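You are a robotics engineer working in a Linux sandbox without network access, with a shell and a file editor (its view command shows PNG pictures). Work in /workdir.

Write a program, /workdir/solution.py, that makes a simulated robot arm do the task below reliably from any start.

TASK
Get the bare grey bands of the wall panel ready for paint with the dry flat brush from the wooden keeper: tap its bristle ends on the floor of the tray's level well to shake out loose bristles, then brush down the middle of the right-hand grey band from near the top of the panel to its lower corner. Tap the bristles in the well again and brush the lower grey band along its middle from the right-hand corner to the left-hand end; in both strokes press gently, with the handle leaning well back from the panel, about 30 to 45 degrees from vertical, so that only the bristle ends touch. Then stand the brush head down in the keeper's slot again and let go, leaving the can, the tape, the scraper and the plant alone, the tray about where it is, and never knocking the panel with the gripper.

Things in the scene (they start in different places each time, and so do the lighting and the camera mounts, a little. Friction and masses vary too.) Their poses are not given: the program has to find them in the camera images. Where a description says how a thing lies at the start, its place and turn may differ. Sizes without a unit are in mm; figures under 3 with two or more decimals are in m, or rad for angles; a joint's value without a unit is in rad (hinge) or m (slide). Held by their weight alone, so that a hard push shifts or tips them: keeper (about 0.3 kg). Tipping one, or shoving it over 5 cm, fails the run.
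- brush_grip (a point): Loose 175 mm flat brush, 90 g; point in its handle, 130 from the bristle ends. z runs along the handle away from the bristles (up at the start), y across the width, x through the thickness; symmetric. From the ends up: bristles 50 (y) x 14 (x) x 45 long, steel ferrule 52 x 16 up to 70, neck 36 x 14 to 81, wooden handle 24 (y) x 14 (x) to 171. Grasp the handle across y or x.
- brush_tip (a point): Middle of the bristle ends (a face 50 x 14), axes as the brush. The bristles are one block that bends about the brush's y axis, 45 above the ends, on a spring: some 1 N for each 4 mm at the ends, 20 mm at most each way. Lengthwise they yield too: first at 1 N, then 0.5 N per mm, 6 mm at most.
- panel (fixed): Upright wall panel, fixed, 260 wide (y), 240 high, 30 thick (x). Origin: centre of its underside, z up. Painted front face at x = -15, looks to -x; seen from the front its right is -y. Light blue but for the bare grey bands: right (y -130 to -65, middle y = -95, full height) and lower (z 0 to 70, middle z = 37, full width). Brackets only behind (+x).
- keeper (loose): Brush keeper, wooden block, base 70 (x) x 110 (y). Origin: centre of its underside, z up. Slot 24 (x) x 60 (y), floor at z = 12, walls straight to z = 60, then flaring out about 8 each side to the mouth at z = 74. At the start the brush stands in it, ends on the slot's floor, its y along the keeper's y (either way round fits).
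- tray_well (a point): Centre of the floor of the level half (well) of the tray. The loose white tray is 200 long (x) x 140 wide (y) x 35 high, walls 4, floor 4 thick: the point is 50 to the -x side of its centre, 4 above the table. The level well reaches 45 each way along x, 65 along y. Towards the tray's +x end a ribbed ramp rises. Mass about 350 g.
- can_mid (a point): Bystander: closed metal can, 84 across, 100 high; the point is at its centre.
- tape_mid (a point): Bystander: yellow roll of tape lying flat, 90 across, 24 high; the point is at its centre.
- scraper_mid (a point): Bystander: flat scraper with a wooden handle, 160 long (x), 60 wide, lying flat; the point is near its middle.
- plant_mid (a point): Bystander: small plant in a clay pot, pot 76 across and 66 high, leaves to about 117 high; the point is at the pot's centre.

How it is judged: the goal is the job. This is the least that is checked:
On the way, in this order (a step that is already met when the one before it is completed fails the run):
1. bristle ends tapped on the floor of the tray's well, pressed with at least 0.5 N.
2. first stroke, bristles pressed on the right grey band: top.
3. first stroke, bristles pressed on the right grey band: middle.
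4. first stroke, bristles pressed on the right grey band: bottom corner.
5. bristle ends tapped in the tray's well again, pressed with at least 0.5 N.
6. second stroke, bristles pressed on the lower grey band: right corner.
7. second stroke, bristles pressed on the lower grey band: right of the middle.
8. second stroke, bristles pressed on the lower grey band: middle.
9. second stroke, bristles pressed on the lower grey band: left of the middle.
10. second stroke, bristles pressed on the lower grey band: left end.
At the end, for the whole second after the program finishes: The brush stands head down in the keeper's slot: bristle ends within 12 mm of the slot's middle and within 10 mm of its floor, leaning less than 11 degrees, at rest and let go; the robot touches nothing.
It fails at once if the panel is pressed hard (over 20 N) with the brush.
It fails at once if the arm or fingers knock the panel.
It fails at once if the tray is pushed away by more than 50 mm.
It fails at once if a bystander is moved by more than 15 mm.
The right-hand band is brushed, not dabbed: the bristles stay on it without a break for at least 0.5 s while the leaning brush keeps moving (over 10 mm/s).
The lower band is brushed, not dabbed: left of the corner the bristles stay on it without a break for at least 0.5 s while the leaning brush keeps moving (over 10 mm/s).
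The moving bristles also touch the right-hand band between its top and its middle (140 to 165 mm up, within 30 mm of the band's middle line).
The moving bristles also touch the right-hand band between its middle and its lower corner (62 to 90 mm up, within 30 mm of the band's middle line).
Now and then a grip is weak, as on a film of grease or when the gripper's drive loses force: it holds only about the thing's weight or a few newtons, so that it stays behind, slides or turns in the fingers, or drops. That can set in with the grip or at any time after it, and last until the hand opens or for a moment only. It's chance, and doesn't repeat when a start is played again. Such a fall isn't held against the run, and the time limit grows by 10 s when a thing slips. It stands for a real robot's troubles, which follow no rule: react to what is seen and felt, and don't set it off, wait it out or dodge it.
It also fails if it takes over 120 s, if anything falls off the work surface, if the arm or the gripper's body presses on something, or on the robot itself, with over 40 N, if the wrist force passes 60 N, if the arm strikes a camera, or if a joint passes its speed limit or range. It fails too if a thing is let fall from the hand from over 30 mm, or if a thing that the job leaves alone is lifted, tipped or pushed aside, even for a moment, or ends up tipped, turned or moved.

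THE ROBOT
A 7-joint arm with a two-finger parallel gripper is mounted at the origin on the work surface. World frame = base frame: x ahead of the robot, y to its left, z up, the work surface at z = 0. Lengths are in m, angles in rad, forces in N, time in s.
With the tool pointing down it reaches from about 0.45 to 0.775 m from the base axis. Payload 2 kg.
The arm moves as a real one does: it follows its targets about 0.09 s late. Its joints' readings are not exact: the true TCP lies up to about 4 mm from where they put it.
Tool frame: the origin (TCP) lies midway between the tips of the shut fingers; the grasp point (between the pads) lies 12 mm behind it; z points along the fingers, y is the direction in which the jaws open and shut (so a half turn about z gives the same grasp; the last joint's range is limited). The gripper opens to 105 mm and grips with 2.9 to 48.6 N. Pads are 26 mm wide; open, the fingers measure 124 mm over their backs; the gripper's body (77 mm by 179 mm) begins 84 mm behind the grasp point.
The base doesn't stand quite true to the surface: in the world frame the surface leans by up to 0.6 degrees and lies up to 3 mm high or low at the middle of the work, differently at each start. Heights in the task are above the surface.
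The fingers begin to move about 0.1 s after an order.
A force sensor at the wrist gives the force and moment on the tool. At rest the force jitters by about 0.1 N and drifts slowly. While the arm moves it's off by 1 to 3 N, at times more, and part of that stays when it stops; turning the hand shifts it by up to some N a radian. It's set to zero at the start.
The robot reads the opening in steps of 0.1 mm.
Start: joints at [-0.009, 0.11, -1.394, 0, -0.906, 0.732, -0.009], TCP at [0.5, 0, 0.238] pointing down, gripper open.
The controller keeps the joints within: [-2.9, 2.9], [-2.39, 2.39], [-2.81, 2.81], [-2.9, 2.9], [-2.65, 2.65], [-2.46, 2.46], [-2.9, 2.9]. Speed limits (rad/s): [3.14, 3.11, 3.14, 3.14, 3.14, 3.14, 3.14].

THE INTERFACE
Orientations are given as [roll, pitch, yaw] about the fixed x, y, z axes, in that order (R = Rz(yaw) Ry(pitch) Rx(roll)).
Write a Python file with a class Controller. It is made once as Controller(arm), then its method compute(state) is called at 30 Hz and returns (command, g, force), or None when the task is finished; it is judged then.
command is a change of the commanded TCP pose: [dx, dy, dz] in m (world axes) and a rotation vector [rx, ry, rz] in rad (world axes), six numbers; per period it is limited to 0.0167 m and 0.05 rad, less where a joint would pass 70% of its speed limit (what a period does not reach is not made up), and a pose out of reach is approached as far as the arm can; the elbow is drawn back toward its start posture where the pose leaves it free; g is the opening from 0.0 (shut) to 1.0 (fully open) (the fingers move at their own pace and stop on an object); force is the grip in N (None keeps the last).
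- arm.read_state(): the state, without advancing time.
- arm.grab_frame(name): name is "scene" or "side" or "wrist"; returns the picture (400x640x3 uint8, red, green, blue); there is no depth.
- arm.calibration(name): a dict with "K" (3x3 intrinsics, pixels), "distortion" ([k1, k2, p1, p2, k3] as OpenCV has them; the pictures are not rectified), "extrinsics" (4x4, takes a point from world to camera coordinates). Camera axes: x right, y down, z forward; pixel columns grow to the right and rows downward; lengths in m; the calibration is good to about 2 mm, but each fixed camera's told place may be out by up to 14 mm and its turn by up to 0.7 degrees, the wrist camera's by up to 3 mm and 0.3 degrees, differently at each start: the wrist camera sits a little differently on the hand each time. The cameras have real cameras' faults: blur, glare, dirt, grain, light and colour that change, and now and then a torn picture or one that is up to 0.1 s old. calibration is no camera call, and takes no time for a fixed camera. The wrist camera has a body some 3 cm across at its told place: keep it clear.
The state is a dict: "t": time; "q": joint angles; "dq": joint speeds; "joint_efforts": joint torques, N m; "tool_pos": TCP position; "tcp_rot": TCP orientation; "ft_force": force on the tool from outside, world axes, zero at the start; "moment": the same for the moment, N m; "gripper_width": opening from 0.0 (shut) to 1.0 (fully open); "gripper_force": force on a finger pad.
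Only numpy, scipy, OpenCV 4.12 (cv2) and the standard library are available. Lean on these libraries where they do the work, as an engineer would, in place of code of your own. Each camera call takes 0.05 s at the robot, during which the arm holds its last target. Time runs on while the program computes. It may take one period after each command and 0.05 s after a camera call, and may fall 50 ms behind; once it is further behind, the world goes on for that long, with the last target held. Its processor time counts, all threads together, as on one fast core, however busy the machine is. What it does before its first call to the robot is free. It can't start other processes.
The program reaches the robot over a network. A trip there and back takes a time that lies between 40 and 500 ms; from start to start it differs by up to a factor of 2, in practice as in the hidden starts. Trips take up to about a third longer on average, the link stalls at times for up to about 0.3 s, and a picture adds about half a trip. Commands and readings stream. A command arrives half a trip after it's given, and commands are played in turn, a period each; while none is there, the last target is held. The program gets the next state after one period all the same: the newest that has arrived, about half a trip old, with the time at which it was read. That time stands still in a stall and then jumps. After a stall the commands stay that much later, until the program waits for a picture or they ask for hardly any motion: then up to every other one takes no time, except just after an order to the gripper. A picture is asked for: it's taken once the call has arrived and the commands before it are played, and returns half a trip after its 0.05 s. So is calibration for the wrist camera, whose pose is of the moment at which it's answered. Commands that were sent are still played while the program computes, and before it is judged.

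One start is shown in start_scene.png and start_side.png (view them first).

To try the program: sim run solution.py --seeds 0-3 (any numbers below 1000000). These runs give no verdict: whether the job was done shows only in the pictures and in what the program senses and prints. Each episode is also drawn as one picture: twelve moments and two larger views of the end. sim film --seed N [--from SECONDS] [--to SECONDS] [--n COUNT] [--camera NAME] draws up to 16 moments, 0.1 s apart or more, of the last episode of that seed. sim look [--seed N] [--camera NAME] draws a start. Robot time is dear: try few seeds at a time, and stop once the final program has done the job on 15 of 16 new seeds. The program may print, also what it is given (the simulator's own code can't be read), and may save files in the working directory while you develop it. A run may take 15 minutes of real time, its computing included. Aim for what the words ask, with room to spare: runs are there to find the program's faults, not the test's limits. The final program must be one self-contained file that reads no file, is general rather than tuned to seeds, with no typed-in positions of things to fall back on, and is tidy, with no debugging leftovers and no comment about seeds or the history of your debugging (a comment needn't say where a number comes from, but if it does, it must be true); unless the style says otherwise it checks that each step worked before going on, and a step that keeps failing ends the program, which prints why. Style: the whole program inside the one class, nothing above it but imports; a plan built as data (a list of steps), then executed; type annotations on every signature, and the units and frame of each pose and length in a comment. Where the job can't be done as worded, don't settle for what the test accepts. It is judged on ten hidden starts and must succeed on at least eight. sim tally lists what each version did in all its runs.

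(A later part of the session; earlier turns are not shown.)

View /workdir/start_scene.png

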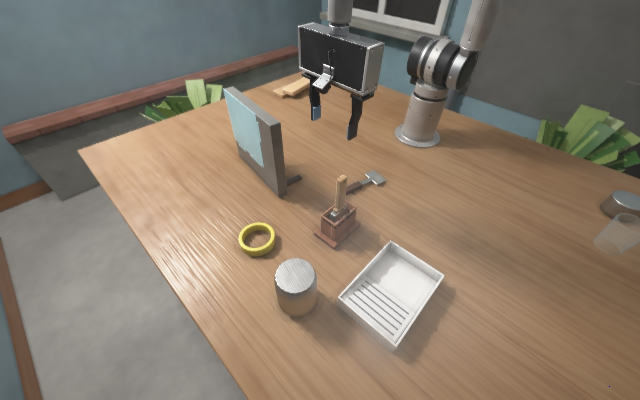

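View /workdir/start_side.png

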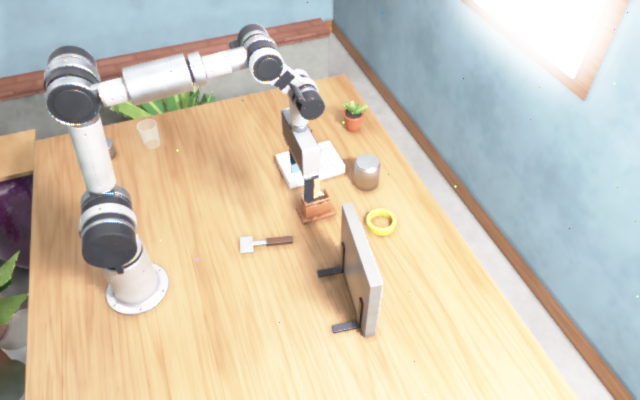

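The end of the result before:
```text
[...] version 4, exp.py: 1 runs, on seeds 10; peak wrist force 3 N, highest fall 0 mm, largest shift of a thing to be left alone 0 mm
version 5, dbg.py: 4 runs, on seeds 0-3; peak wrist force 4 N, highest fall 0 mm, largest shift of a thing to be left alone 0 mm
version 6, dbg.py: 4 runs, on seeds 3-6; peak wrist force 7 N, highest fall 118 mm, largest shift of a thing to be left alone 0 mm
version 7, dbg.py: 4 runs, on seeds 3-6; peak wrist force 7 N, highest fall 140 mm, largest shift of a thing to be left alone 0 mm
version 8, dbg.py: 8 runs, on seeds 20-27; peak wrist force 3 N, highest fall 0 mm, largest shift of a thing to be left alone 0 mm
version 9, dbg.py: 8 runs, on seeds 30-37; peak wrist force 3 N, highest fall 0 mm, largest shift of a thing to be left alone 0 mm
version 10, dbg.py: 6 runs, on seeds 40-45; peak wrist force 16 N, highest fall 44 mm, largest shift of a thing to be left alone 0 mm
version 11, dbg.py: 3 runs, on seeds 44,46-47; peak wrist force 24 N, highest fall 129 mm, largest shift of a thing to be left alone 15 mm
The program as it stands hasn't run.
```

```bash
cd /workdir && sed -n 221,294p solution.py; echo .......; sed -n 745,785p solution.py
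```

```text
    def stroke(self, start: Sequence[float], end: Sequence[float]) -> Motion:
        """Brushes the panel from start to end, each (y, z) in m in the panel frame."""
        inward = self.poses["panel"][:3, 0]
        before = self.shifted(self.stroke_pose(*start), -self.STANDOFF * inward)
        yield from self.travel(self.lifted(before))
        self.check_grip()
        first, last = self.stroke_pose(*start), self.stroke_pose(*end)
        near, far = self.face_range
        try:
            yield from self.move([self.shifted(first, near * inward)], speed=0.18)
            unloaded = self.wrench()
            come = yield from self.touch(inward, far - near, 0.7, unloaded)
            if come is None:
                raise self.Fault("the bristles did not reach the panel")
            face = near + come - 0.9 / self.BRISTLES  # m: they are bent by the time they are felt
            depth = face + self.PRESS / self.BRISTLES
            yield from self.move([self.shifted(first, depth * inward)], settle=False)
            yield from self.drag(first, last, depth, unloaded)
            self.face_range = (face - 0.010, face + 0.015)  # m, panel frame (x)
        except self.Fault:
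            self.status = "slipped" if self.status == "held" else self.status
            yield from self.leave_panel()
            raise
        yield from self.leave_panel()

    def leave_panel(self) -> Motion:
        """Backs off the face and rises before the right-hand band, where the reach is best."""
        away = self.shifted(self.target, -(self.STANDOFF + 0.005) * self.poses["panel"][:3, 0])
        back = self.shifted(self.lifted(away), self.along_panel(away, self.RIGHT_BAND[0][0]))
        higher = self.raised(away, min(0.035, back[2, 3] - away[2, 3]))  # m, world
        yield from self.move([away, higher, back], speed=0.22, settle=False, guarded=False)

    def stow(self) -> Motion:
        """Stands the brush in the keeper's slot and lets go."""
        if self.status == "stowed":
            return
        for _ in range(3):
            yield from self.travel(self.lifted(self.choose_stowing(self.in_hand)[1]))
            if self.measure_grip() < 0.015:  # m
                break
        standing = self.choose_stowing(self.in_hand)[1]
        above = 0.075  # m, world: from the slot's floor to over its mouth
        yield from self.move([self.raised(standing, above)], speed=0.18)
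        come = yield from self.touch(self.GROUNDWARD, above + 0.0015, 3.5, self.wrench(), speed=0.045,
                                     by_moment=False)
        if come is not None and come < above - 0.015:
            self.status = "slipped"
            yield from self.move([self.lifted(self.target)], speed=0.2)
            self.poses["keeper"] = self.refine([self.look("scene"), self.look("side")], "keeper",
                                               self.poses["keeper"], (0.02, 0.02, 0, 0.3, 0, 0), 1)[0]
            raise self.Fault("the brush caught on the keeper")
        yield from self.settle()
        self.poses["brush"] = self.stowed_pose()
        self.status, self.opening = "stowed", 0.060  # m
        yield from self.await_fingers()

    def confirm(self) -> Motion:
        """Takes the hand away and looks whether the brush stands in the keeper."""
        yield from self.move([self.at_least(0.235)], speed=0.18, settle=False)  # m, world
        if self.state["t"] > self.LAST_LOOK:
            print("No time is left for a last look at the brush.")
            return
        self.opening = self.JAWS
        heading = self.place(self.choose_stowing(self.grip(self.TILTS[0]))[1] @ self.DOWN)[3]
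        lookout = (self.pose((*self.poses["keeper"][:3, 3], heading))
                   @ self.pose((-0.065, 0, 0.24, 0, 0, -0.38)) @ self.DOWN)  # m: behind and above it
        yield from self.travel(lookout if self.margin([lookout]) > 0 else self.target)
        if not self.sees_brush_stowed([self.look(name) for name in ("wrist", "scene", "side")], 0.2):
            self.status = "lost"
            raise self.Fault("the brush is not seen standing in the keeper")

    def inspect_grip(self) -> Motion:
        """Holds the brush up where the fixed cameras see it and finds how it sits in the fingers."""
        yield from self.settle()
.......

    def orient(self, name: str, views: list[View]) -> None:
        """Settles which way round a thing stands: by the panel's paint or by the tray's ribs."""
        samples = np.array([[self.FACE, 0.0, 0.16], [self.FACE, -0.1, 0.12]])  # m, panel frame: blue, bare

        def evidence(pose: np.ndarray) -> float:
            if name == "tray":
                return sum(self.support(view, self.shapes["ribs"]["edges"], pose[None], 2)[0]
                           for view in views)
            paint = self.apply(pose, samples)
            total = 0.0
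            for view in views:
                if np.linalg.inv(view["extrinsics"] @ pose)[0, 3] < -0.1:  # m, panel frame: in front
                    blue, bare = (np.log(cv2.getRectSubPix(view["picture"], (3, 3), tuple(pixel))
                                         .mean(axis=(0, 1)) + 10) for pixel in self.project(view, paint))
                    total += (blue - bare) @ (-1, 0.5, 0.5)
            return total
        self.poses[name] = max((self.poses[name] @ self.pose((0, 0, 0, turn)) for turn in (0, np.pi)),
                               key=evidence)

    def correct_camera(self, view: View) -> None:
        """Moves a fixed camera until it sees the things where the wrist camera saw them."""
        things = (("panel", "panel"), ("tray", "tray"), ("keeper", "full keeper"))
        centre = self.pose(np.mean([self.poses[name][:3, 3] for name, _ in things], axis=0))
        edges = []
        for name, shape in things:
            seen = self.visible(view, shape, self.poses[name])
            pose = np.linalg.inv(centre) @ self.poses[name]
            edges.append(np.c_[self.apply(pose, seen), seen[:, 3:] @ pose[:3, :3].T])
        self.shapes["all"] = {"boxes": np.empty((0, 2, 3)), "edges": np.vstack(edges)}
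        seen_at, _ = self.refine([view], "all", centre, (0.02,) * 3 + (0.012,) * 3, 2)
        seen_at, _ = self.refine([view], "all", seen_at, (0.008,) * 3 + (0.01,) * 3, 0, 35)
        view["extrinsics"] = view["extrinsics"] @ seen_at @ np.linalg.inv(centre)
        self.cameras[view["camera"]]["extrinsics"] = view["extrinsics"]

    # ------------------------------------------------------------------ edge matching

    def look(self, camera: str) -> View:
        """Takes a picture. Its maps hold the edge strength by direction, at three blurs."""
        lens = self.cameras[camera]
        picture = cv2.undistort(self.arm.grab_frame(camera), lens["K"], lens["distortion"])
```

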